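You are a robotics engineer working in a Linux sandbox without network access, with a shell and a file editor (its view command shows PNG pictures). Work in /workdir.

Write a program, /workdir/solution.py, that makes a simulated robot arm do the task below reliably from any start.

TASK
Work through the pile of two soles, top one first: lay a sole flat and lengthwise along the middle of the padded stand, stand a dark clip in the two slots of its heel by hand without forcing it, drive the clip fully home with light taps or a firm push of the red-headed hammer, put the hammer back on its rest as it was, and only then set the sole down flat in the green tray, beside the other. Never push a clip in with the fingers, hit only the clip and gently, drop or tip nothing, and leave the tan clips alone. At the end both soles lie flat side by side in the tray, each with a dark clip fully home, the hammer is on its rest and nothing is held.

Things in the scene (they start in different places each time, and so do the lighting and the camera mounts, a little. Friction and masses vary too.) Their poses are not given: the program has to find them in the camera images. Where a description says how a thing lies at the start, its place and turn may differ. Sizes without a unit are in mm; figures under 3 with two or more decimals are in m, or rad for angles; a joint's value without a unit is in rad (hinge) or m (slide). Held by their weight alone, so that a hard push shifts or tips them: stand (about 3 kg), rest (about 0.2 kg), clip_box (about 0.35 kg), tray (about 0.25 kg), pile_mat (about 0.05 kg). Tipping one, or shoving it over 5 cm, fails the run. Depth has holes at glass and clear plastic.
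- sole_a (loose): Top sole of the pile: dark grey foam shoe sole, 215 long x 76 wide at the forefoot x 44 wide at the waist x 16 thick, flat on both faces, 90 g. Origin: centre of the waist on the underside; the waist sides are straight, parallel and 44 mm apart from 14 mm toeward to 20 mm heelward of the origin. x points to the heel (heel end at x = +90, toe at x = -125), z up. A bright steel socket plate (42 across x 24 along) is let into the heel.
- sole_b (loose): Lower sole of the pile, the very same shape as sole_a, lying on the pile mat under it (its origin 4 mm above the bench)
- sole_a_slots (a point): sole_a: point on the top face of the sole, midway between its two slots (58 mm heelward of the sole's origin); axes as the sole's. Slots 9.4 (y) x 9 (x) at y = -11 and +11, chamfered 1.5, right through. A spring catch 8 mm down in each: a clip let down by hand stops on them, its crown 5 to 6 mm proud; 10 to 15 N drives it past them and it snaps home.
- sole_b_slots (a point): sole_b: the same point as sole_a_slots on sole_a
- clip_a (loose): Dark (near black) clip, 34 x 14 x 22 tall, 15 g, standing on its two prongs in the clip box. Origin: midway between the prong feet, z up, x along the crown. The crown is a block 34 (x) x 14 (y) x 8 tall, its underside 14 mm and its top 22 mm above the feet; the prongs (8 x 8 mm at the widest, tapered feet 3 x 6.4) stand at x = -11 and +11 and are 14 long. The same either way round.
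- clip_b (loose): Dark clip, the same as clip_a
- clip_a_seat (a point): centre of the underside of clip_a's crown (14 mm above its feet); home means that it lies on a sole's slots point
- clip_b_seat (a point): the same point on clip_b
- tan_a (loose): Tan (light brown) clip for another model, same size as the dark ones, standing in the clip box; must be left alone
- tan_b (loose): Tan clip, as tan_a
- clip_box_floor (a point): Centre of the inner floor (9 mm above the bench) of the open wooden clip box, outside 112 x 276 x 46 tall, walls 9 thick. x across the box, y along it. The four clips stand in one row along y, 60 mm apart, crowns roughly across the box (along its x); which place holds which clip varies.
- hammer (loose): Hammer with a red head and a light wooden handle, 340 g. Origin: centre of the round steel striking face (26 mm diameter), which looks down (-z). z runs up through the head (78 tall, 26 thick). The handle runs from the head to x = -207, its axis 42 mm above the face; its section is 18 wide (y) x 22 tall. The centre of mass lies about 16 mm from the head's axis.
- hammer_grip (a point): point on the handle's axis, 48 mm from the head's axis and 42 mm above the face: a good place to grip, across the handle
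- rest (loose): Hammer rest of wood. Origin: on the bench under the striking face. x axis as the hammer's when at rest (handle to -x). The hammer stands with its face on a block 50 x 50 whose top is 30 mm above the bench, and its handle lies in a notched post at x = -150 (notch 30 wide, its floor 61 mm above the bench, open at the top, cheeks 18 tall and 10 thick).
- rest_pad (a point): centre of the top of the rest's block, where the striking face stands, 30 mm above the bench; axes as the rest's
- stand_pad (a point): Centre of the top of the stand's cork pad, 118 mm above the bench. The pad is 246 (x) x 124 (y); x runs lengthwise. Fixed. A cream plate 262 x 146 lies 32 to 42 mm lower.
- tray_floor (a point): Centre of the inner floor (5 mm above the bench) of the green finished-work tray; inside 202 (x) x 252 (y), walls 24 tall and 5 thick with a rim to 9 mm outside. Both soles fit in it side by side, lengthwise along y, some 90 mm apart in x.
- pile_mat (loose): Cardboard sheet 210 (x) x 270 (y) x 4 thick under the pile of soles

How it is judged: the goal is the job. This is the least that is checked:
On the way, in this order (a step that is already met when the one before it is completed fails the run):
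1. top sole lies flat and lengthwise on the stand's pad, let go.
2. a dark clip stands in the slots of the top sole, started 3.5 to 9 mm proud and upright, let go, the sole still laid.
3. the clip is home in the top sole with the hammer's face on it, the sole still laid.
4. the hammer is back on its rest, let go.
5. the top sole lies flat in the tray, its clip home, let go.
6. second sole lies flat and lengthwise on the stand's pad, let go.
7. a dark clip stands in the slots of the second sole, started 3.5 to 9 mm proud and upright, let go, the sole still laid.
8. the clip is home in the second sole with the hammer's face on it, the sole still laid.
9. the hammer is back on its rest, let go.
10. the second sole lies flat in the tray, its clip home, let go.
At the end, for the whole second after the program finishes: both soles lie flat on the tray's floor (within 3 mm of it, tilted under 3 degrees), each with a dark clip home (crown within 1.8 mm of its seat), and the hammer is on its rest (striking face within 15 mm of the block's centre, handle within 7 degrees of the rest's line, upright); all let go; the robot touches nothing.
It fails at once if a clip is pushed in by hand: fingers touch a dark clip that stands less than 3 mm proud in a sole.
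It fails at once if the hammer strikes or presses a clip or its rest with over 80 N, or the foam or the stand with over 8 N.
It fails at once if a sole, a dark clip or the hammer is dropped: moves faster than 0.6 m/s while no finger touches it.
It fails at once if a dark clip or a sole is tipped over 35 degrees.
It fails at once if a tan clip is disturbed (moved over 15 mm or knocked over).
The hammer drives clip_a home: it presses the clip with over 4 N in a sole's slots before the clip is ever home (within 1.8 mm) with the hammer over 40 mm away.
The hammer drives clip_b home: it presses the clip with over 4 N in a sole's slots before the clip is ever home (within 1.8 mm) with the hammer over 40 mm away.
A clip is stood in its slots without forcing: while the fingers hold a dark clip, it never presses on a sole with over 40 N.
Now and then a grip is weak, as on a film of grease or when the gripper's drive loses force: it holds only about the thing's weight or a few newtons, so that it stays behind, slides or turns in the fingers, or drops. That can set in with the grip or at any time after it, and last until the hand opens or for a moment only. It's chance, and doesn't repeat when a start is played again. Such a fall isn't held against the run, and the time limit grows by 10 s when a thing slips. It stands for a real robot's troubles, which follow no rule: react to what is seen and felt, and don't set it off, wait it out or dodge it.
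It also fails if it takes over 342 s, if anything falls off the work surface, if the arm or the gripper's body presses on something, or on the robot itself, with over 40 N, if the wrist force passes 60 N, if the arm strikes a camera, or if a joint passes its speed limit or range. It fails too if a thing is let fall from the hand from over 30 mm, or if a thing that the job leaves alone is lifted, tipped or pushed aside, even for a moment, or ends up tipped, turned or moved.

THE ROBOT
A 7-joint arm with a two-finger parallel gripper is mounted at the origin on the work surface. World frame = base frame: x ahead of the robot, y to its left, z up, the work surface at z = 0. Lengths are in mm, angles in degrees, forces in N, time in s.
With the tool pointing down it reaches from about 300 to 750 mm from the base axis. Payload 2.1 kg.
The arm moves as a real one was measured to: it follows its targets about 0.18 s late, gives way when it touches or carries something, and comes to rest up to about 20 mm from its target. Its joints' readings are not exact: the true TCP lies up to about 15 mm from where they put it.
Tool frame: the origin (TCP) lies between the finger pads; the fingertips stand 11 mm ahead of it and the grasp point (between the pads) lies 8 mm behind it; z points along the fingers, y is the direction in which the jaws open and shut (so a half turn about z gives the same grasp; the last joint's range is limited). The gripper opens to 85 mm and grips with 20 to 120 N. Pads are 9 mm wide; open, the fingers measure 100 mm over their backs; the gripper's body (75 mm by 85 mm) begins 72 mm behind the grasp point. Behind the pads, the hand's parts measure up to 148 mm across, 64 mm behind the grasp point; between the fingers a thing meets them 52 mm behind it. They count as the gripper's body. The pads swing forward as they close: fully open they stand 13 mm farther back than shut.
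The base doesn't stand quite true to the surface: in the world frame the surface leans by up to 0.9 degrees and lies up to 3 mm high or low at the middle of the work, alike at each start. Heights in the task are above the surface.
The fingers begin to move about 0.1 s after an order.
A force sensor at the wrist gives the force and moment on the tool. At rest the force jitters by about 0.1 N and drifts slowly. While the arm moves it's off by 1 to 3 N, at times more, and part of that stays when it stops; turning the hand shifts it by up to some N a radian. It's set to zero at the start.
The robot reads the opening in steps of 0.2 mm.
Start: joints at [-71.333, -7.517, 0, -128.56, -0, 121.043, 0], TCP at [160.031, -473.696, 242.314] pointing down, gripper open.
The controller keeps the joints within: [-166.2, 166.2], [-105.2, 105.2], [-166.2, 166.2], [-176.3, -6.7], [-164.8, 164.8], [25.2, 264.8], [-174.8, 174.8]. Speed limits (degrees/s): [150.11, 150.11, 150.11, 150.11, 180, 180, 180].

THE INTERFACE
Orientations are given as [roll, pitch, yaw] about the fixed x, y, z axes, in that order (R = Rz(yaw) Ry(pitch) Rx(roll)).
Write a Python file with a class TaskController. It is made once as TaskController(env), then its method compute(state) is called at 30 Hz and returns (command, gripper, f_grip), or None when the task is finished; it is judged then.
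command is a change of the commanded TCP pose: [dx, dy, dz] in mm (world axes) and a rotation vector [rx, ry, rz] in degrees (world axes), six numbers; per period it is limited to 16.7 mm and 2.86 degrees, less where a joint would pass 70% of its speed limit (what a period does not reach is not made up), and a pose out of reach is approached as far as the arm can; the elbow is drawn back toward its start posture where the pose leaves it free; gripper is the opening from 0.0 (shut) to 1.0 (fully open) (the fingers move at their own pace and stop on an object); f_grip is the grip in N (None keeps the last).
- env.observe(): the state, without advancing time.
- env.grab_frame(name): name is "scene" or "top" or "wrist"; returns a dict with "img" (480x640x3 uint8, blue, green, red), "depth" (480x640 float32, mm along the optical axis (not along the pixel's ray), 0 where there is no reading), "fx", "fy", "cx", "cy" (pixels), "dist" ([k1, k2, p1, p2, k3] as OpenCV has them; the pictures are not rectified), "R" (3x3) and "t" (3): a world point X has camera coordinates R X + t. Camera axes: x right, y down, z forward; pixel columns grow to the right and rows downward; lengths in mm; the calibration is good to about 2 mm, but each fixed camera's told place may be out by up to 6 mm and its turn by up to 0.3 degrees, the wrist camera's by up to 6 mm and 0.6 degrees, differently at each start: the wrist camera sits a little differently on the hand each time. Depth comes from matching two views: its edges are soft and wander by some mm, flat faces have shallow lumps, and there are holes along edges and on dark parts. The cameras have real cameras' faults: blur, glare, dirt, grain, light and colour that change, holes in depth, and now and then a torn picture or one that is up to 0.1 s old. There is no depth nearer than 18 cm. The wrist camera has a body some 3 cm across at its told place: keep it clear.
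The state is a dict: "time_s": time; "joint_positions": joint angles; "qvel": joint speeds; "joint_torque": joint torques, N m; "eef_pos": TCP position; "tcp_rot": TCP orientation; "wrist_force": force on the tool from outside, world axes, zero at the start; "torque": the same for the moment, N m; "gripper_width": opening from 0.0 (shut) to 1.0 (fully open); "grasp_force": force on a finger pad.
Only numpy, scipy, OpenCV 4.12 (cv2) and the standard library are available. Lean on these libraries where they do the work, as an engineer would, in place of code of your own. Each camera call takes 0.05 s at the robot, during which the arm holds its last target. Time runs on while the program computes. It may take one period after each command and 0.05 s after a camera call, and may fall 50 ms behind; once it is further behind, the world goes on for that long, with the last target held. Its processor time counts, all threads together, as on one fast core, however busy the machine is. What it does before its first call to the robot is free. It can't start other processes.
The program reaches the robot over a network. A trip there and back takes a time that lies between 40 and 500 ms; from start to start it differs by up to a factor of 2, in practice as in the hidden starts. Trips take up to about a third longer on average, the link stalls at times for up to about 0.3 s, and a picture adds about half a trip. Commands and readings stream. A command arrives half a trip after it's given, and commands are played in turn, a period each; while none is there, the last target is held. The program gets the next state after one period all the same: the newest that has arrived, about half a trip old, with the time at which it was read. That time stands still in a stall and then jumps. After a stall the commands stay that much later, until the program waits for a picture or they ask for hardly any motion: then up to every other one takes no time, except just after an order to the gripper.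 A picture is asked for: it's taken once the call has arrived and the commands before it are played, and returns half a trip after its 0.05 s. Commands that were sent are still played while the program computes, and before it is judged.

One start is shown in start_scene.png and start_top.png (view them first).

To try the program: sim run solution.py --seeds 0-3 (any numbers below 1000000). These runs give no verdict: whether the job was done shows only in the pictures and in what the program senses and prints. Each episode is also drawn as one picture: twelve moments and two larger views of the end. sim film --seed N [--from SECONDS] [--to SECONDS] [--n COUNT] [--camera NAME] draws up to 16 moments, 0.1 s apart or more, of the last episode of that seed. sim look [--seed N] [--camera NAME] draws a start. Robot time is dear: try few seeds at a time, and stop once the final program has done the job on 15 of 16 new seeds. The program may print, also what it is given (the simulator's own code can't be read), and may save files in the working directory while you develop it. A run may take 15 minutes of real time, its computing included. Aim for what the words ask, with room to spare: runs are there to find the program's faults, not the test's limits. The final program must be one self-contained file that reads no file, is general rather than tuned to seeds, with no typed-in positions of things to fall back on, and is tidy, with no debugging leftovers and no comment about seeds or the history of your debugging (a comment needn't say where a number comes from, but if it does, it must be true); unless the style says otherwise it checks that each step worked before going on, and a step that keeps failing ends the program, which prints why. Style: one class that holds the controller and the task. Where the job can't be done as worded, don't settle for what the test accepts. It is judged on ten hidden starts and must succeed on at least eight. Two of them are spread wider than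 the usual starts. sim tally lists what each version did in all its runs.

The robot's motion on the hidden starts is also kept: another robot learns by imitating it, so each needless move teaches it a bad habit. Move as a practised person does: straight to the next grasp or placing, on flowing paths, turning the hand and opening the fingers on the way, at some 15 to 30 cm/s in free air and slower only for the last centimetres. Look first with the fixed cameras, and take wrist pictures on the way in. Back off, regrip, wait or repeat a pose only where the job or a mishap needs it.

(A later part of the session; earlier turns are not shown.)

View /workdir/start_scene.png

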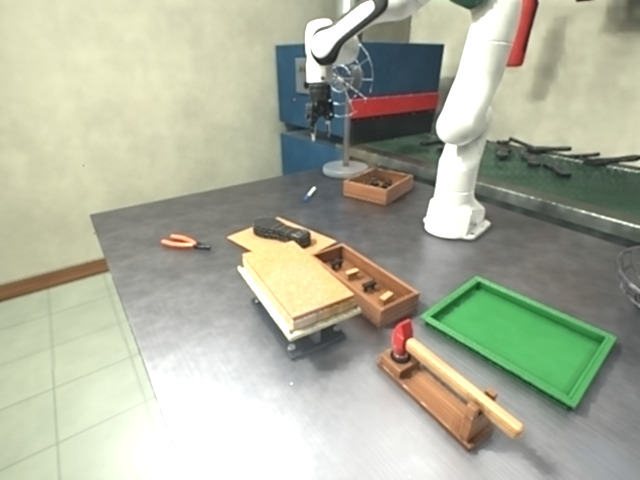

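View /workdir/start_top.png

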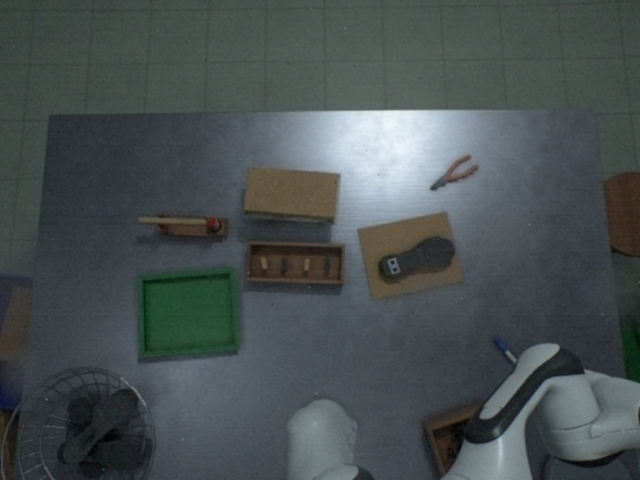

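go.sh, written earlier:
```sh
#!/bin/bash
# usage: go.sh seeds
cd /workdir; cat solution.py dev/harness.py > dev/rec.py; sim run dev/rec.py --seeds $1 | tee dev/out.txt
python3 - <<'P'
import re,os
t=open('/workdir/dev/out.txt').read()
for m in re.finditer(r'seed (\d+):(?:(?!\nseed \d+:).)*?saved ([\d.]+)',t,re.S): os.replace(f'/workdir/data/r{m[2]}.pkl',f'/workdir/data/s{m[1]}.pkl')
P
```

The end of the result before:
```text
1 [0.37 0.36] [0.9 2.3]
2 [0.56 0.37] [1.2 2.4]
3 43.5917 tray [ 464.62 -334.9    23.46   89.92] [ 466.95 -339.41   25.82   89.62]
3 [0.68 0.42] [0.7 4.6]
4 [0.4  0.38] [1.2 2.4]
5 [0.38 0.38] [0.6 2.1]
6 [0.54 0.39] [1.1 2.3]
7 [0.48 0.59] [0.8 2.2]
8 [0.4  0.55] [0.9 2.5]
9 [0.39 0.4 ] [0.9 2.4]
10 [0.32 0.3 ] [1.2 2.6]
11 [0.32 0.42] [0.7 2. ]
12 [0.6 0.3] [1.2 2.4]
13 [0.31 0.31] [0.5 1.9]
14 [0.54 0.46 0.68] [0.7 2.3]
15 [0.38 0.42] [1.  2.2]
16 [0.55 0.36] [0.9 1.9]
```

```bash
cd /workdir && cat solution.py
```

```bash
cd /workdir/dev && cat go.sh harness.py summ.py show.py; sim tally
```

```text
"""Fit a dark clip into each of two soles and lay the soles in the tray.

The top camera gives the layout.  Each thing is measured again with the wrist
camera on the way in, so that the arm's own position error drops out.  The arm
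is soft and its joints stick, so a servo adds the offsets that friction, loads
and wanted contact forces need.

Units are mm, degrees, N and s.  A pose is an array [x, y, z, yaw]; a thing's z
is the height of the face by which it is found, and the hand points down.
"""
from collections import deque

import cv2
import numpy as np
from scipy.ndimage import gaussian_filter1d, map_coordinates
from scipy.optimize import least_squares
from scipy.spatial import ConvexHull
from scipy.spatial.transform import Rotation

RATE = 30
TRIES = 4
UP = np.array([0.0, 0.0, 1.0, 0.0])

# The arm, in SI units: modified DH rows (a, d, alpha), springs, dampers and friction.
DH = [(0, .333, 0), (0, 0, -90), (0, .316, 90), (.0825, 0, 90),
      (-.0825, .384, -90), (0, 0, 90), (.088, 0, 90)]
FLANGE_LENGTH, TCP_LENGTH = 0.107, 0.2874
JOINT_SPRING = np.diag([38.0, 28.0, 47.0, 23.5, 33.0, 23.5, 9.4])
FLANGE_SPRING = np.diag([490.0] * 3 + [16.0] * 3)
JOINT_DAMPER = np.diag([4.0, 6.0, 5.0, 5.0, 3.0, 2.0, 1.0])
FLANGE_DAMPER = np.diag([37.0] * 3 + [2.0] * 3)
JOINT_FRICTION = np.array([0.58, 0.82, 0.54, 0.75, 0.54, 0.37, 0.37])
HAND_SAG_FORCE, HAND_MASS = 2.7, 4.0
LAG_TICKS = (6, 14)  # least and most periods from a target to the reading that shows it

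# Motion
SPEED, ACCELERATION, TURN_SPEED = 270.0, 600.0, 75.0
CLEARANCE = 28.0
FREE_REACH = 460.0  # nearer to the base the arm folds up and its elbow swings
WRIST_TURN_LIMIT = 160.0

# Gripper
FULL_OPENING, LOOSE_GRIP = 85.0, 20.0
WEAK_TICKS = 4  # a low grip force that lasts longer than this is not a passing one
# Edges of the open fingers in the tool frame, as the wrist camera's depth shows them.
FINGER_EDGES = [((-3.3, 41.7, -5.0), (4.7, 41.7, -5.0)),
                ((5.5, 41.9, -6.0), (5.5, 41.9, -31.0)),
                ((-4.0, 44.0, -5.0), (-4.0, 60.0, -5.0)),
                ((-4.0, -25.0, -5.0), (-4.0, -43.0, -5.0)),
                ((-3.8, -49.8, -8.0), (-3.8, -49.8, -13.0)),
                ((-3.8, -51.6, -17.0), (-3.8, -51.6, -22.0)),
                ((-3.8, -57.4, -30.0), (-3.8, -57.4, -45.0))]

# How each thing is held: its width between the pads, the opening round it, the
# grip, its weight, and how far it reaches round and below the TCP.
HOLDS = {"sole": dict(width=44, opening=64, force=45, weight=0.9, radius=125, hang=15),
         "clip": dict(width=14, opening=28, force=40, weight=0.0, radius=60, hang=22),
         "hammer": dict(width=18, opening=42, force=120, weight=3.3, radius=175, hang=45)}
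EMPTY_HAND = dict(radius=60, hang=12)

# Sizes and heights of the things; the profile is the sole's half width along its x.
SOLE_PROFILE = [(-125, 5), (-121, 16), (-110, 28), (-100, 34), (-90, 36.8), (-76, 38),
                (-60, 36.6), (-50, 34.2), (-38, 30), (-14, 22), (20, 22), (46, 27.3),
                (58, 28.2), (70, 27), (78, 23.3), (84, 18), (88, 11), (90, 3)]
SOLE_THICKNESS, SOLE_MIDDLE, SOLE_GRIP, SOLE_SLOTS = 16.0, -17.5, -8.0, 58.0
CLIP_HEIGHT, CROWN_HEIGHT, CROWN_END, CLIP_PROUD = 22.0, 8.0, 17.0, 5.5
HANDLE_TOP, HAMMER_GRIP = 53.0, -38.0
MAT_TOP, BOX_FLOOR, BOX_RIM, REST_TOP, PAD_TOP = 4.0, 9.0, 46.0, 30.0, 118.0
TRAY_FLOOR, TRAY_RIM, TRAY_LANE = 5.0, 24.0, 45.0


class TaskController:
    """Runs the job as a generator that yields once per control period.

    A step that fails raises InterruptedError and is tried again; RuntimeError
    ends the program.
    """

    def __init__(self, env):
        self.env = env
        self.job = self.run()
        self.state, self.stale_ticks = None, 0
        self.forces, self.unloaded_force = deque(maxlen=4), 0.0

        # Servo
        self.target = self.sent = self.history = None
        self.trimming, self.down_low = True, False
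        self.friction_state, self.offset, self.trim = np.zeros(7), np.zeros(6), np.zeros(6)
        self.weight, self.push, self.push_point = 0.0, 0.0, np.zeros(3)

        # Gripper: what it holds, and the hand pose that puts it back
        self.opening, self.grip_force = FULL_OPENING, LOOSE_GRIP
        self.held = self.held_width = self.source = None
        self.weak_ticks, self.grip_faltered = 0, False

        # Cameras
        self.shapes, self.rays = self.make_shapes(), {}
        self.first_frame = self.mount = self.mount_fix = None

        # What is known of the scene
        self.stand = self.tray = self.hammer = self.hammer_home = self.obstacles = None
        self.sole = self.other_sole = self.grip_on_sole = self.clip = None
        self.dark_clips, self.measured = [], set()
        self.soles_done, self.sole_astray, self.clip_driven = 0, False, False

    def compute(self, state):
        self.take_reading(state)
        try:
            if self.held and self.width() < self.held_width - 4:
                self.job.throw(self.lose_grip())
            else:
                next(self.job)
        except StopIteration:
            return None
        except RuntimeError as reason:
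            print(f"Stopped at {state['time_s']:.1f} s: {reason}")
            return None
        return self.servo(), self.opening / FULL_OPENING, self.grip_force

    def take_reading(self, state):
        stale = self.state is not None and state["time_s"] <= self.state["time_s"]
        self.state, self.stale_ticks = state, self.stale_ticks + 1 if stale else 0
        self.forces.append(state["wrist_force"][2])
        if self.held and state["grasp_force"] < 0.5 * self.grip_force:
            self.weak_ticks += not stale
            self.grip_faltered = True
        else:
            self.weak_ticks = 0

    # ---------------------------------------------------------------- the job

    def run(self):
        self.sent = (np.array(self.state["eef_pos"], float), self.hand_rotation())
        self.hold(self.hand_pose())
        self.survey()
        self.first_frame = self.picture("wrist")
        self.mount = self.first_frame["T"] @ self.transform(self.sent[1].as_matrix(), self.sent[0])
        for clip in self.dark_clips:
            self.clip, self.clip_driven = clip, False
            yield from self.work_through([self.lay_sole, self.start_clip, self.drive_clip, self.store_sole])
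            self.sole, self.other_sole = self.other_sole, self.sole
            self.soles_done += 1
        print("Both soles are in the tray with their clips home.")

    def work_through(self, steps):
        """Do steps in turn.  A mishap may name an earlier step to go back to."""
        index, failures = 0, [0] * len(steps)
        while index < len(steps):
            try:
                yield from self.brake()
                if self.held:
                    yield from self.put_back()
                yield from steps[index]()
                index += 1
            except InterruptedError as mishap:
                reason, *earlier = mishap.args
                print(f"{self.state['time_s']:.1f} s, {steps[index].__name__}: {reason}")
                failures[index] += 1
                if failures[index] > TRIES:
                    raise RuntimeError(f"{steps[index].__name__} keeps failing: {reason}") from None
                index = steps.index(*earlier) if earlier else index

    def lay_sole(self):
        """Take the sole from the pile and lay it along the middle of the stand."""
        yield from self.view_sole(SOLE_GRIP)
        yield from self.grasp_sole()
        if "pad" not in self.measured:
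            rough = self.stand
            self.stand = yield from self.measure_holder("pad", rough, 65)
            # The arm's error is much the same at the things nearby.
            for pose in (self.tray, self.hammer, *self.dark_clips):
                pose[:3] += (self.stand - rough)[:3]
        laid, smooth = yield from self.place_sole(self.stand, rise=35)
        if not smooth:
            yield from self.check_sole(laid)

    def start_clip(self):
        """Take a dark clip and stand it in the sole's slots."""
        def hand(slots):
            return self.shift(self.reachable(slots + [0, 0, CLIP_PROUD + CROWN_HEIGHT, 90]), *-grip)

        hover = self.reachable(self.clip + 60 * UP, then=self.sole[3] + 90)
        yield from self.travel(hover, opening=HOLDS["clip"]["opening"])
        clip, frame = yield from self.see("crown", self.clip, reach=16, turn=40, depth=10)
        if self.tan_level(frame, clip, (12, 4)) > 0.85 * self.tan_level(frame, clip, 30) and self.in_box(clip):
            raise InterruptedError("the clip in view is not a dark one")
        self.clip = clip
        grip = yield from self.grasp("clip", self.reachable(clip), clip, tolerance=1.5)

        for _ in range(2):
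            yield from self.travel(hand(self.shift(self.sole, SOLE_SLOTS)) + 32 * UP)
            self.sole, frame = yield from self.see("sole", self.sole, reach=20, turn=10)
            if abs(self.clip_creep(frame, grip)) > 1.8:
                raise InterruptedError("the clip has moved in the fingers")
            goal = hand(self.locate_slots(frame))
            yield from self.lower(goal, rise=24, creep=12, force=2.5, gate=(11, 0.8))
            if self.hand_pose()[2] - goal[2] < 3.0:
                self.clip = self.shift(self.hand_pose(), *grip)
                yield from self.release()
                return
            self.stop_leaning()
        raise InterruptedError("the clip does not enter the slots")

    def drive_clip(self):
        """Press the clip home with the hammer and put the hammer back."""
        def hand(point):
            return self.shift(np.r_[point[:3], self.hammer_home[3] + 180], *-face)

        yield from self.view_hammer()
        grasp = self.shift(self.hammer, HAMMER_GRIP, 0, -19, 180)
        face = yield from self.grasp("hammer", grasp, self.hammer - HANDLE_TOP * UP, tolerance=2.0)
        self.source = hand(self.hammer_home - HANDLE_TOP * UP)
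        if self.clip_driven:
            yield from self.move([self.target + 25 * UP])
        else:
            yield from self.travel(self.shift(hand(self.clip), 24, 0, 30))
            self.clip, _ = yield from self.see("crown", self.clip, reach=10, turn=8, depth=7)
            yield from self.press_home(hand(self.clip), face)
        self.hammer = self.hammer_home
        if not (yield from self.put_back()):
            yield from self.view_hammer()
            if (np.abs(self.relative(self.hammer_home, self.hammer)) > [8, 8, 4, 3]).any():
                raise InterruptedError("the hammer does not lie on its rest as it did")

    def store_sole(self):
        """See that the clip is home, and lay the sole in its half of the tray."""
        frame = yield from self.view_sole(25)
        proud = self.clip_proud(frame) if frame else None
        if proud is not None and proud < -4:
            raise RuntimeError("the clip has left the sole")
        if proud is not None and proud > 1.5:
            self.clip_driven = False
            raise InterruptedError(f"the clip is still {proud:.1f} mm proud", self.drive_clip)
        yield from self.grasp_sole()
        if "tray" not in self.measured:
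            self.tray = yield from self.measure_holder("tray", self.tray, 80)
        side = np.sign(self.relative(self.tray, self.stand)[1]) * (1 if self.soles_done else -1)
        lane = self.shift(self.tray, 0, side * TRAY_LANE, TRAY_FLOOR - TRAY_RIM)
        laid, _ = yield from self.place_sole(lane, rise=55)
        yield from self.check_sole(laid)

    # ---------------------------------------------------------------- soles

    def view_sole(self, along):
        """Come over a point of the sole and find it.  Returns the picture, unless it had to be searched for."""
        opening = FULL_OPENING if self.mount_fix is None else HOLDS["sole"]["opening"]
        if not self.sole_astray:
            yield from self.travel(self.reachable(self.shift(self.sole, along, 0, 70)), opening=opening)
            self.sole_astray = True
            self.sole, frame = yield from self.see("sole", self.sole, reach=35, turn=30)
            self.sole_astray = False
            return frame
        lookout = np.r_[self.sole[:2], max(self.sole[2], PAD_TOP) + 150, self.target[3]]
        yield from self.travel(self.reachable(self.shift(lookout, -20)), opening=opening)
        sole = self.search_stray_sole((yield from self.wrist_picture()))
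        if sole is None or self.mount_fix is None:
            raise InterruptedError("cannot find the sole lying flat enough to grasp")
        self.sole, self.sole_astray = sole, False
        return None

    def grasp_sole(self):
        grasp = self.reachable(self.shift(self.sole, SOLE_GRIP, 0, -2.5))
        sole_in_hand = yield from self.grasp("sole", grasp, self.sole, tolerance=2.0)
        turn = self.nearest_turn(grasp[3] - self.sole[3], 0, 360)
        self.grip_on_sole = self.shift(np.array([0, 0, 0, turn]), *-sole_in_hand)

    def sole_on(self, place):
        """Pose for the held sole, lengthwise with its middle on a place, whichever way round is nearer."""
        hand = self.reachable(place)
        return self.shift(hand - [0, 0, 0, self.grip_on_sole[3]], -SOLE_MIDDLE, 0, SOLE_THICKNESS)

    def measure_holder(self, name, guess, height):
        """Carry the sole toward the stand or the tray, and find that from where its nearer end shows."""
        goal = self.shift(self.sole_on(guess), *self.grip_on_sole)
        camera_leads = self.relative(goal, self.target)[0] > 0
        yield from self.travel(self.shift(goal, 125 if camera_leads else -75, -20, height))
        pose, _ = yield from self.see(name, guess, reach=30, turn=4)
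        self.measured.add(name)
        return pose

    def place_sole(self, place, rise):
        """Set the sole down; returns the pose meant for it and whether all went smoothly."""
        laid = self.sole_on(place)
        smooth = yield from self.set_down(self.shift(laid, *self.grip_on_sole), rise)
        self.sole = laid
        return laid, smooth

    def check_sole(self, laid):
        """Look, on the way up, whether the sole lies as it was meant to."""
        yield from self.move([self.target + 65 * UP])
        self.sole_astray = True
        self.sole, _ = yield from self.see("sole", laid, reach=25, turn=10)
        self.sole_astray = False
        if (np.abs(self.relative(laid, self.sole)) > [13, 8, 4.5, 5]).any():
            raise InterruptedError("the sole does not lie in its place")

    # ---------------------------------------------------------------- hammer

    def view_hammer(self):
        hover = self.shift(self.hammer, HAMMER_GRIP, 0, 70, 180)
        yield from self.travel(hover, opening=HOLDS["hammer"]["opening"])
        self.hammer, _ = yield from self.see("hammer", self.hammer, reach=30, turn=10)
        if self.hammer_home is None:
            self.hammer_home = self.hammer

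    def press_home(self, goal, face):
        """Bring the hammer's face onto the crown and lean on it until the clip snaps."""
< truncated lines 308-760 >
..., image, centre, half, cell):
        """An image as it falls on the level plane through a pose, laid out on that pose's axes."""
        half = np.round(np.broadcast_to(half, 2) / cell).astype(int)
        axes = self.spin(centre[3]) * cell
        grid = np.vstack([np.c_[axes, centre[:2] - axes @ half], [0, 0, centre[2]], [0, 0, 1]])
        if "ground" in frame:
            grid[2] += frame["ground"] @ grid[[0, 1, 3]]
        maps = cv2.initUndistortRectifyMap(frame["K"], frame["dist"], np.linalg.inv((frame["T"] @ grid)[:3]),
                                           np.eye(3), tuple(2 * half + 1), cv2.CV_32FC1)
        return cv2.remap(image, *maps, cv2.INTER_LINEAR)

    def within(self, frame, pose, half):
        """Which pixels show a point over a rectangle about a pose."""
        local = (frame["points"][..., :2] - np.float32(pose[:2])) @ np.float32(self.spin(pose[3]))
        return (np.abs(local[..., 0]) < half[0]) & (np.abs(local[..., 1]) < half[1])

    def tan_level(self, frame, pose, half):
        """How bright and how brown a patch is; low for a dark clip."""
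        return np.median(self.flatten(frame, frame["img"], pose, half, 2) @ np.array([-1, 0, 2]))

    # ---------------------------------------------------------------- matching shapes

    @staticmethod
    def make_shapes():
        """Per thing, the outline of its top face and the holes in it."""
        def box(x, y, at=(0, 0)):
            return np.array([(-x, -y), (x, -y), (x, y), (-x, y)]) / 2 + at

        def mirrored(half):
            return np.vstack([half, np.array(half)[::-1] * [1, -1]]).astype(float)

        return {"sole": [mirrored(SOLE_PROFILE)],
                "hammer": [mirrored([(13, 13), (-13, 13), (-13, 9), (-207, 9)])],
                "pad": [box(246, 124)],
                "box": [box(276, 112), box(258, 94)],
                "tray": [box(280, 230), box(252, 202)],
                "crown": [box(34, 14)],
                "plate": [box(24, 42), box(11, 11.4, (0, 11)), box(11, 11.4, (0, -11))]}

    def extent(self, name, turn):
        """Half sizes of the area that a shape covers when turned by up to some angle."""
        return np.max([np.abs(self.shapes[name][0] @ self.spin(yaw).T).max(axis=0)
                       for yaw in np.linspace(-turn, turn, 13)], axis=0)

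    def template(self, name, cell, band, yaw=0.0):
        """+1 in a band inside a shape's edges and -1 in one outside, centred on its origin."""
        polygons = [polygon @ self.spin(yaw).T / cell for polygon in self.shapes[name]]
        half = np.ceil(np.abs(polygons[0]).max(axis=0) + band / cell + 1).astype(int)
        mask = np.zeros((2 * half[::-1] + 1) * 3, np.uint8)
        cv2.fillPoly(mask, [np.int32(np.round(((p + half) * 3 + 1) * 16)) for p in polygons], 255, shift=4)
        inside = cv2.resize(mask, tuple(2 * half + 1), interpolation=cv2.INTER_AREA) / np.float32(255)
        disc = cv2.getStructuringElement(cv2.MORPH_ELLIPSE, (2 * round(band / cell) + 1,) * 2)
        return 2 * inside - cv2.dilate(inside, disc) - 0.8 * cv2.erode(inside, disc)

    def match(self, evidence, name, centre, cell, band, yaws, pull=0.0):
        """Pose at which a shape best fits flattened evidence, and how well (up to 1)."""
        scores, places = [], []
        for yaw in yaws:
            template = self.template(name, cell, band, yaw)
            fit = cv2.matchTemplate(evidence, template, cv2.TM_CCORR) / np.abs(template).sum()
            x, y = [(np.arange(n) - (n - 1) / 2) * cell for n in fit.shape[::-1]]
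            fit -= pull * (x ** 2 + y[:, None] ** 2)
            _, score, _, (i, j) = cv2.minMaxLoc(fit)
            scores.append(score)
            places.append((x[i] + cell * self.peak(fit[j], i), y[j] + cell * self.peak(fit[:, i], j)))
        best = int(np.argmax(scores))
        index = best + self.peak(scores, best)
        x, y, yaw = [np.interp(index, range(len(yaws)), column) for column in np.c_[places, yaws].T]
        return self.shift(centre, x, y, 0, yaw), scores[best]

    @staticmethod
    def peak(values, i):
        """Fraction of a step by which the true peak lies beside sample i."""
        if i in (0, len(values) - 1):
            return 0.0
        a, b, c = values[i - 1:i + 2]
        return 0.5 * (c - a) / max(2 * b - a - c, 1e-9)

    @staticmethod
    def level_evidence(heights, low, high):
        """+1 where a pixel's height is in a band, -1 where it is lower, 0 where it is hidden or unknown."""
        return (heights < high).astype(np.float32) - 2 * (heights < low).astype(np.float32)

    # ---------------------------------------------------------------- the top camera's survey

    def survey(self):
        """Find everything roughly, and what the hand has to clear."""
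        for _ in range(TRIES):
            frame = self.picture("top")
            points = frame["points"][::5, ::5].reshape(-1, 3)
            bench = (np.abs(points[:, 2]) < 25) & (points[:, 0] > 150) & (np.hypot(*points.T[:2]) < 800)
            frame = self.levelled(frame, self.fit_plane(points[bench], (10, 6, 5)))
            stand = self.search(frame, "pad", PAD_TOP, 15, 180)
            found = [stand, None if stand is None else self.search_hammer(frame, stand),
                     self.search(frame, "box", BOX_RIM, 22, 180),
                     self.search(frame, "tray", TRAY_RIM, 12, 180),
                     self.search(frame, "sole", MAT_TOP + 2 * SOLE_THICKNESS, 10, 360)]
            if all(pose is not None for pose in found):
                break
        else:
            raise RuntimeError("cannot find all the things in the top camera")
        self.stand, self.hammer, box, self.tray, self.sole = found
        self.other_sole = self.sole - SOLE_THICKNESS * UP
        self.dark_clips = self.search_dark_clips(frame, box)
        heights = cv2.medianBlur(np.nan_to_num(frame["points"][..., 2]), 3)[::3, ::3]
        solid = (heights > 12) & (heights < PAD_TOP + 15)
        self.obstacles = np.c_[frame["points"][::3, ::3][solid][:, :2], heights[solid]]
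        self.obstacles[self.obstacles[:, 2] > PAD_TOP - 8, 2] += SOLE_THICKNESS

    def search(self, frame, name, level, tolerance, period):
        """Look for a shape anywhere within the arm's reach; None if it is not there."""
        heights = frame["points"][..., 2]
        evidence = self.level_evidence(heights, level - tolerance, level + tolerance)
        evidence[heights > level + tolerance] = -1
        centre, size = np.array([490.0, 0, level, 0]), self.extent(name, 90).max()
        flat = self.flatten(frame, cv2.blur(evidence, (3, 3)), centre, (290 + size, 620 + size), 8)
        pose, _ = self.match(flat, name, centre, 8, 16, np.arange(0, period, 6))
        flat = self.flatten(frame, evidence, pose, self.extent(name, 6) + 30, 3)
        pose, score = self.match(flat, name, pose, 3, 12, np.arange(-6, 7, 1.5))
        return pose if score > 0.45 else None

    def search_hammer(self, frame, stand):
        """The hammer is the long high thing off the stand; its head is the red end."""
        points = frame["points"]
        high = (points[..., 2] > 60) & (points[..., 2] < PAD_TOP) & (points[..., 0] > 200)
        high &= ~self.within(frame, stand, (143, 85))
        _, labels, stats, _ = cv2.connectedComponentsWithStats(cv2.dilate(high.astype(np.uint8), None))
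        for label in 1 + np.argsort(-stats[1:, cv2.CC_STAT_AREA])[:4]:
            blob = high & (labels == label)
            if blob.sum() < 100:
                break
            line = cv2.fitLine(points[blob][:, :2], cv2.DIST_HUBER, 0, 0.01, 0.01).ravel()
            along = (points[blob][:, :2] - line[2:]) @ line[:2]
            _, green, red = frame["img"][blob].T + 1.0
            head = np.median(along[red / green >= np.percentile(red / green, 93)])
            if 160 < np.ptp(along) < 270 and abs(head) > 55:
                return np.r_[line[2:] + head * line[:2], REST_TOP + HANDLE_TOP, self.heading(head * line[:2])]
        return None

    def search_dark_clips(self, frame, box):
        """The two darker of the four crowns in the box."""
        level = BOX_FLOOR + CLIP_HEIGHT
        evidence = self.level_evidence(frame["points"][..., 2], level - 13, level + 13)
        evidence *= self.within(frame, box, (120, 39))
        clips = []
        for along in (-90, -30, 30, 90):
            place = self.shift(box, along, 0, level - BOX_RIM)
            flat = self.flatten(frame, evidence, place, 43, 1.5)
            clips.append(self.match(flat, "crown", place, 1.5, 6, np.arange(0, 180, 12), pull=3e-4)[0])
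        return sorted(clips, key=lambda clip: self.tan_level(frame, clip, (11, 3)))[:2]

    @staticmethod
    def in_box(clip):
        return clip[2] < BOX_RIM

    # ---------------------------------------------------------------- the wrist camera's measurements

    def face_level(self, frame, name, guess, reach, depth):
        """The commonest height near a guessed top face; None if too little of it shows."""
        local = frame["points"][::3, ::3].reshape(-1, 3) - guess[:3]
        local = local[np.abs(local[:, 2]) < depth]
        local[:, :2] = local[:, :2] @ self.spin(guess[3])
        low, high = self.shapes[name][0].min(axis=0), self.shapes[name][0].max(axis=0)
        keep = ((local[:, :2] > low - reach / 2) & (local[:, :2] < high + reach / 2)).all(axis=1)
        if name == "tray":
            keep &= (np.abs(local[:, :2]) > high - reach).any(axis=1) & (local[:, 2] > -9)
        if keep.sum() < 30:
            return None
        counts, bins = np.histogram(local[keep, 2], 4 * depth, (-depth, depth))
        return guess[2] + bins[gaussian_filter1d(counts.astype(float), 2).argmax()] + 0.25

    def locate(self, frame, name, guess, reach, turn, depth=14):
        """Pose of a shape within some reach, turn and depth of a guess; None if it is not there."""
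        level = self.face_level(frame, name, guess, reach, depth)
        if level is None:
            return None
        pose = np.r_[guess[:2], level, guess[3]]
        fine = 0.5 if name == "crown" else 1.0
        above = 40 if name == "hammer" else 5
        inside = self.template(name, 2, 4) > 0.1
        for cell, span, yaws in ((2 * fine, reach, np.linspace(-turn, turn, 2 * int(turn / 3 * fine + 1) + 1)),
                                 (fine, 5, np.linspace(-2, 2, 5) / fine ** 2)):
            evidence = self.level_evidence(frame["points"][..., 2], pose[2] - 5, pose[2] + above)
            flat = self.flatten(frame, evidence, pose, self.extent(name, yaws[-1]) + span + 12, cell)
            pose, score = self.match(flat, name, pose, cell, 6, yaws, pull=1e-5)
            face = self.flatten(frame, frame["points"], pose, np.array(inside.shape[::-1]) - 1, 2)[inside] - pose[:3]
            face = face[np.abs(face[:, 2]) < 5]
            if len(face) < 20:
                return None
            if name == "tray":
                face[:, 2] -= face[:, :2] @ self.fit_plane(face, (3, 2, 1.5))[:2]
            pose[2] += np.median(face[:, 2])
        template = self.template(name, fine, 6)
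        seen = template * self.flatten(frame, evidence, pose, (np.array(template.shape[::-1]) - 1) * fine / 2, fine)
        agreement = seen.sum() / (np.abs(seen).sum() + 1e-9)
        return pose if score > 0.05 and agreement > (0.8 if name == "sole" else 0.65) else None

    def search_stray_sole(self, frame):
        """A sole anywhere in view that leans little, other than the one whose place is known."""
        heights = frame["points"][..., 2]
        smooth = cv2.medianBlur(np.nan_to_num(heights, nan=-100), 5)
        even = (cv2.morphologyEx(smooth, cv2.MORPH_GRADIENT, np.ones((5, 5))) < 3) & (smooth > 6)
        count, labels, stats, _ = cv2.connectedComponentsWithStats(even.astype(np.uint8), connectivity=4)
        best, best_score = None, 0.3
        for label in range(1, count):
            if stats[label, cv2.CC_STAT_AREA] < 5000:
                continue
            face = (labels == label) & np.isfinite(heights)
            points = frame["points"][face][::7]
            plane = self.fit_plane(points, (4, 2, 2))
            if np.hypot(*plane[:2]) > 0.45:
                continue
            view, centre = self.levelled(frame, plane), np.r_[np.median(points[:, :2], axis=0), 0, 0]
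            evidence = self.level_evidence(view["points"][..., 2], -5, 5)
            flat = self.flatten(view, evidence, centre, 210, 3)
            pose, _ = self.match(flat, "sole", centre, 3, 6, np.arange(0, 360, 4))
            flat = self.flatten(view, evidence, pose, self.extent("sole", 3) + 17, 1)
            pose, score = self.match(flat, "sole", pose, 1, 6, np.arange(-3, 4))
            pose[2] = plane @ np.r_[self.shift(pose, SOLE_GRIP)[:2], 1]
            if score > best_score and (np.abs(self.relative(self.other_sole, pose))[:3] > [30, 25, 9]).any():
                best, best_score = pose, score
        return best

    def locate_slots(self, frame):
        """The slots, from the half of the bright plate that the held clip leaves in view."""
        slots, cell = self.shift(self.sole, SOLE_SLOTS), 0.25
        grey = cv2.medianBlur(frame["img"], 3).mean(axis=2, dtype=np.float32)
        flat = self.flatten(frame, grey, slots, (20, 29), cell)
        camera = np.r_[np.linalg.inv(frame["T"])[:3, 3], 0]
        y = np.sign(self.relative(slots, camera)[1]) * (np.arange(len(flat)) - len(flat) // 2) * cell
        dark, bright = np.percentile(flat[(y > 3) & (y < 25)], (25, 85))
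        evidence = np.clip(1.5 * (2 * flat - dark - bright) / (bright - dark + 1e-6), -1, 1) * (y > 3)[:, None]
        found, score = self.match(np.float32(evidence), "plate", slots, cell, 3, [0.0])
        return found if score > 0.2 and np.linalg.norm(found - slots) < 3 else slots

    def clip_creep(self, frame, grip):
        """How far the held crown's far end, seen against the cork, is from where it was gripped; 0 if unseen."""
        hand = np.linalg.inv(frame["T"]) @ self.mount_fix @ self.mount
        end = np.r_[(hand @ [grip[0] + CROWN_END, -1.5, -grip[2], 1])[:3], self.heading(hand[:, 0])]
        cell = 0.25
        blue, green, red = self.flatten(frame, frame["img"], end, (10, 2.5), cell).mean(axis=0).T
        rise = gaussian_filter1d((red - blue) / (blue + green + red + 30), 3, order=1)
        return (rise.argmax() - len(rise) // 2) * cell if rise.max() > 0.006 else 0.0

    def clip_proud(self, frame):
        """How proud the clip stands in the sole; None if the depth does not show it."""
        slots, heights = self.shift(self.sole, SOLE_SLOTS), frame["points"][..., 2]
        crown = heights[self.within(frame, slots, (4.5, 14)) & (heights > slots[2] - 20)]
        foam = heights[self.within(frame, slots, (26, 24)) & (np.abs(heights - slots[2]) < 4)]
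        if min(len(crown), len(foam)) < 60:
            return None
        return np.median(crown) - np.median(foam) - CROWN_HEIGHT
```

```text
#!/bin/bash
# usage: go.sh seeds
cd /workdir; cat solution.py dev/harness.py > dev/rec.py; sim run dev/rec.py --seeds $1 | tee dev/out.txt
python3 - <<'P'
import re,os
t=open('/workdir/dev/out.txt').read()
for m in re.finditer(r'seed (\d+):(?:(?!\nseed \d+:).)*?saved ([\d.]+)',t,re.S): os.replace(f'/workdir/data/r{m[2]}.pkl',f'/workdir/data/s{m[1]}.pkl')
P

import pickle as _pk, time as _tm
EXTRA=False
_Base = TaskController
class TaskController(_Base):
    def __init__(s, env):
        super().__init__(env); s._log=[]; s._fr=[]; s._ev=[]; s._tag='start'; s._name=None
        for n in ('lay_sole','start_clip','drive_clip','store_sole'):
            if hasattr(s,n): s._wrap(n)
    def _wrap(s,n):
        o=getattr(s,n)
        def w(*a,**k):
            s._tag=n; s._say('==',n); r=yield from o(*a,**k); return r
        w.__name__=n;setattr(s,n,w)
    def _say(s,*a):
        with np.printoptions(precision=2,suppress=True,linewidth=200,legacy='1.25'):
            s._ev.append(f"{s.state['time_s']:6.1f} "+' '.join(f'{x:.2f}' if isinstance(x,(float,np.floating)) else str(x) for x in a))
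    def picture(s,name):
        f=super().picture(name)
        s._fr.append(dict(tag=s._tag,name=name,t=s.state['time_s'],f={k:v for k,v in f.items() if k!='points'},calls=[],target=s.target.copy(),st=s.env.observe()))
        return f
    def locate(s,frame,name,guess,*a,**k):
        r=super().locate(frame,name,guess,*a,**k)
        s._fr[-1]['calls'].append((name,guess.copy(),a,k,r));s._say('locate',name,'->',r,'rel',None if r is None else s.relative(guess,r),s._sc);return r
    def locate_slots(s,frame,*a):
        r=super().locate_slots(frame,*a);s._fr[-1]['calls'].append(('plate',s.sole.copy(),a,{},r));s._say('plate',s.relative(s.shift(s.sole,58),r),s._sc);return r
    def grasp(s,*a,**k):
        r=yield from super().grasp(*a,**k);s._say('grasp',s.width(),s.state['grasp_force'],'err',s.hand_pose()-s.target)
        return r
    def lower(s,*a,**k):
        r=yield from super().lower(*a,**k);s._say('set_down err',s.hand_pose()-a[0],'F',s.state['wrist_force'],s.unloaded_force);return r
    def move(s,*a,**k):
        r=yield from super().move(*a,**k)
        if r: s._say('guard stop',s.target-a[0][-1])
        return r
    def line_up(s,*a):
        t=s.state['time_s'];e=s.relative(a[0],s.hand_pose());r=yield from super().line_up(*a);s._say('line_up',s.state['time_s']-t,e[:2],s.relative(a[0],s.hand_pose())[:2]);return r
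    def clip_proud(s,*a):
        r=super().clip_proud(*a);s._say('proud',r);return r
    def clip_creep(s,*a):
        r=super().clip_creep(*a);s._say('creep',r);return r
    def search_stray_sole(s,f):
        r=super().search_stray_sole(f);s._fr[-1]['calls'].append(('sole',None,(),{},r));s._say('stray',r);return r
    def match(s,*a,**k):
        r=super().match(*a,**k);s._sc=r[1];return r
    _sc=0
    def compute(s,st):
        try: r=super().compute(st)
        except Exception:
            import traceback;print(traceback.format_exc());r=None
        if s.held and st['grasp_force']<.6*s.grip_force and (not s._ev or 'WEAK' not in s._ev[-1]): s._say('WEAK',st['grasp_force'],s.width());print(s._ev[-1],s._tag)
        s._log.append((st,s.target.copy(),s.sent[0].copy(),s.opening,s.trim.copy(),s._tag))
        if r is None or st['time_s']>335:
            if s.mount_fix is not None: s._say('calib',s.mount_fix[:3,3])
            for n in ('top','scene'): s.picture(n)
            name=f"{_tm.time():.2f}"[5:]
            _pk.dump(dict(log=s._log,fr=s._fr,ev=s._ev),open(f'/workdir/data/r{name}.pkl','wb'));print('saved',name);return None
        return r
from rep import *
import re
for s in sys.argv[1:]:
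    d=load(s);ev=d['ev'];g=lambda k:[e for e in ev if k in e]
    sd=[float(re.search(r'err \[(.*?)\]',e)[1].split()[2]) for e in g('set_down')]
    ins=[np.array(re.search(r'err \[(.*?)\]',e)[1].split()[:2],float) for e in g('set_down')][1::4]
    L=d['log'];ev2=[]
    for a,b in zip(L[:-1],L[1:]):
        if a[3]==0 and b[3]==0 and a[0]['grasp_force']>30 and b[0]['grasp_force']<a[0]['grasp_force']*.94: ev2.append((round(b[0]['time_s'],1),b[5],round(b[0]['grasp_force'])))
    F=[max([l[0]['wrist_force'][2] for l in L if l[5]=='start_clip' and l[0]['eef_pos'][2]>140 and l[3]==0 and l[1][2]<170]+[0])]
    print(s,round(L[-1][0]['time_s']),'dz',np.array(sd).round(1),'ins',*ins,'wait',[float(e.split()[2]) for e in g('line_up') if float(e.split()[2])>.2],'proud',[e.split()[2] for e in g('proud')],'None',len(g('-> None')),'guard',len(g('guard')),'Fclip',np.round(F,1),ev2)
import sys,pickle,cv2,numpy as np;sys.path.insert(0,'/workdir')
from plot import plot
from solution import TaskController as T
def tile(ims,n):
    ims=list(ims)
    while len(ims)%n: ims.append(np.zeros_like(ims[0]))
    return np.vstack([np.hstack(ims[i:i+n]) for i in range(0,len(ims),n)])
d=pickle.load(open(f'/workdir/data/s{sys.argv[1]}.pkl','rb'));a,b=(map(float,sys.argv[2:4]) if len(sys.argv)>2 else (0,999))
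print('\n'.join(e for e in d['ev'] if a<=float(e[:6])<=b))
c=T(None);ims=[]
for r in d['fr']:
    if not a<=r['t']<=b: continue
    f=r['f'];im=f['img'].copy()
    for n,g,_,_,p in r['calls']:
        if p is None: continue
        for P in c.shapes[n]:
            P=P@c.spin(p[3]).T+p[:2];P=np.c_[P,np.full(len(P),p[2])];cv2.polylines(im,[np.int32(cv2.projectPoints(P@f['T'][:3,:3].T+f['T'][:3,3],np.zeros(3),np.zeros(3),f['K'],f['dist'])[0]*16)],True,(255,0,255),1,16,4)
    cv2.putText(im,f"{r['t']:.1f} {r['tag']}",(5,20),0,.7,(0,0,255),2);ims.append(im)
n=3 if len(ims)<=12 else 4 if len(ims)<=20 else 5
if ims: m=tile(ims,n);cv2.imwrite('/workdir/m2.png',cv2.resize(m,None,fx=3/n,fy=3/n,interpolation=3))
L=[l for l in d['log'] if a<=l[0]['time_s']<=b];t=np.array([l[0]['time_s'] for l in L]);p=np.array([l[0]['eef_pos'] for l in L]);tg=np.array([l[1][:3] for l in L])
v=np.linalg.norm(np.diff(p,axis=0,prepend=p[:1]),axis=1);v=np.convolve(v,np.ones(5)/5,'same')*30
plot([('z',t,np.c_[p[:,2],tg[:,2]]),('speed',t,np.clip(v,0,400)),('pos-target',t,np.clip(p-tg[np.maximum(np.arange(len(t))-11,0)],-8,8)),('F',t,[l[0]['wrist_force'] for l in L]),('T',t,[l[0]['torque'] for l in L]),('grip',t,[[l[0]['gripper_width']*85,l[3],l[0]['grasp_force']] for l in L])],'/workdir/m.png')
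version 1, dev/grab.py: 20 runs, on seeds 0-19; peak wrist force 0 N, highest fall 0 mm, largest shift of a thing to be left alone 0 mm
version 2, dev/explore.py: 1 runs, on seeds 0; peak wrist force 13 N, highest fall 0 mm, largest shift of a thing to be left alone 0 mm
version 3, dev/rec.py: 1 runs, on seeds 0; peak wrist force 6 N, highest fall 11 mm, largest shift of a thing to be left alone 0 mm
version 4, dev/rec.py: 1 runs, on seeds 0; peak wrist force 12 N, highest fall 1 mm, largest shift of a thing to be left alone 0 mm
version 5, dev/rec.py: 4 runs, on seeds 1-4; peak wrist force 19 N, highest fall 3 mm, largest shift of a thing to be left alone 0 mm
version 6, dev/rec.py: 4 runs, on seeds 1-2,4-5; peak wrist force 23 N, highest fall 2 mm, largest shift of a thing to be left alone 0 mm
version 7, dev/rec.py: 12 runs, on seeds 5-16; peak wrist force 16 N, highest fall 13 mm, largest shift of a thing to be left alone 0 mm
The program as it stands hasn't run.
```

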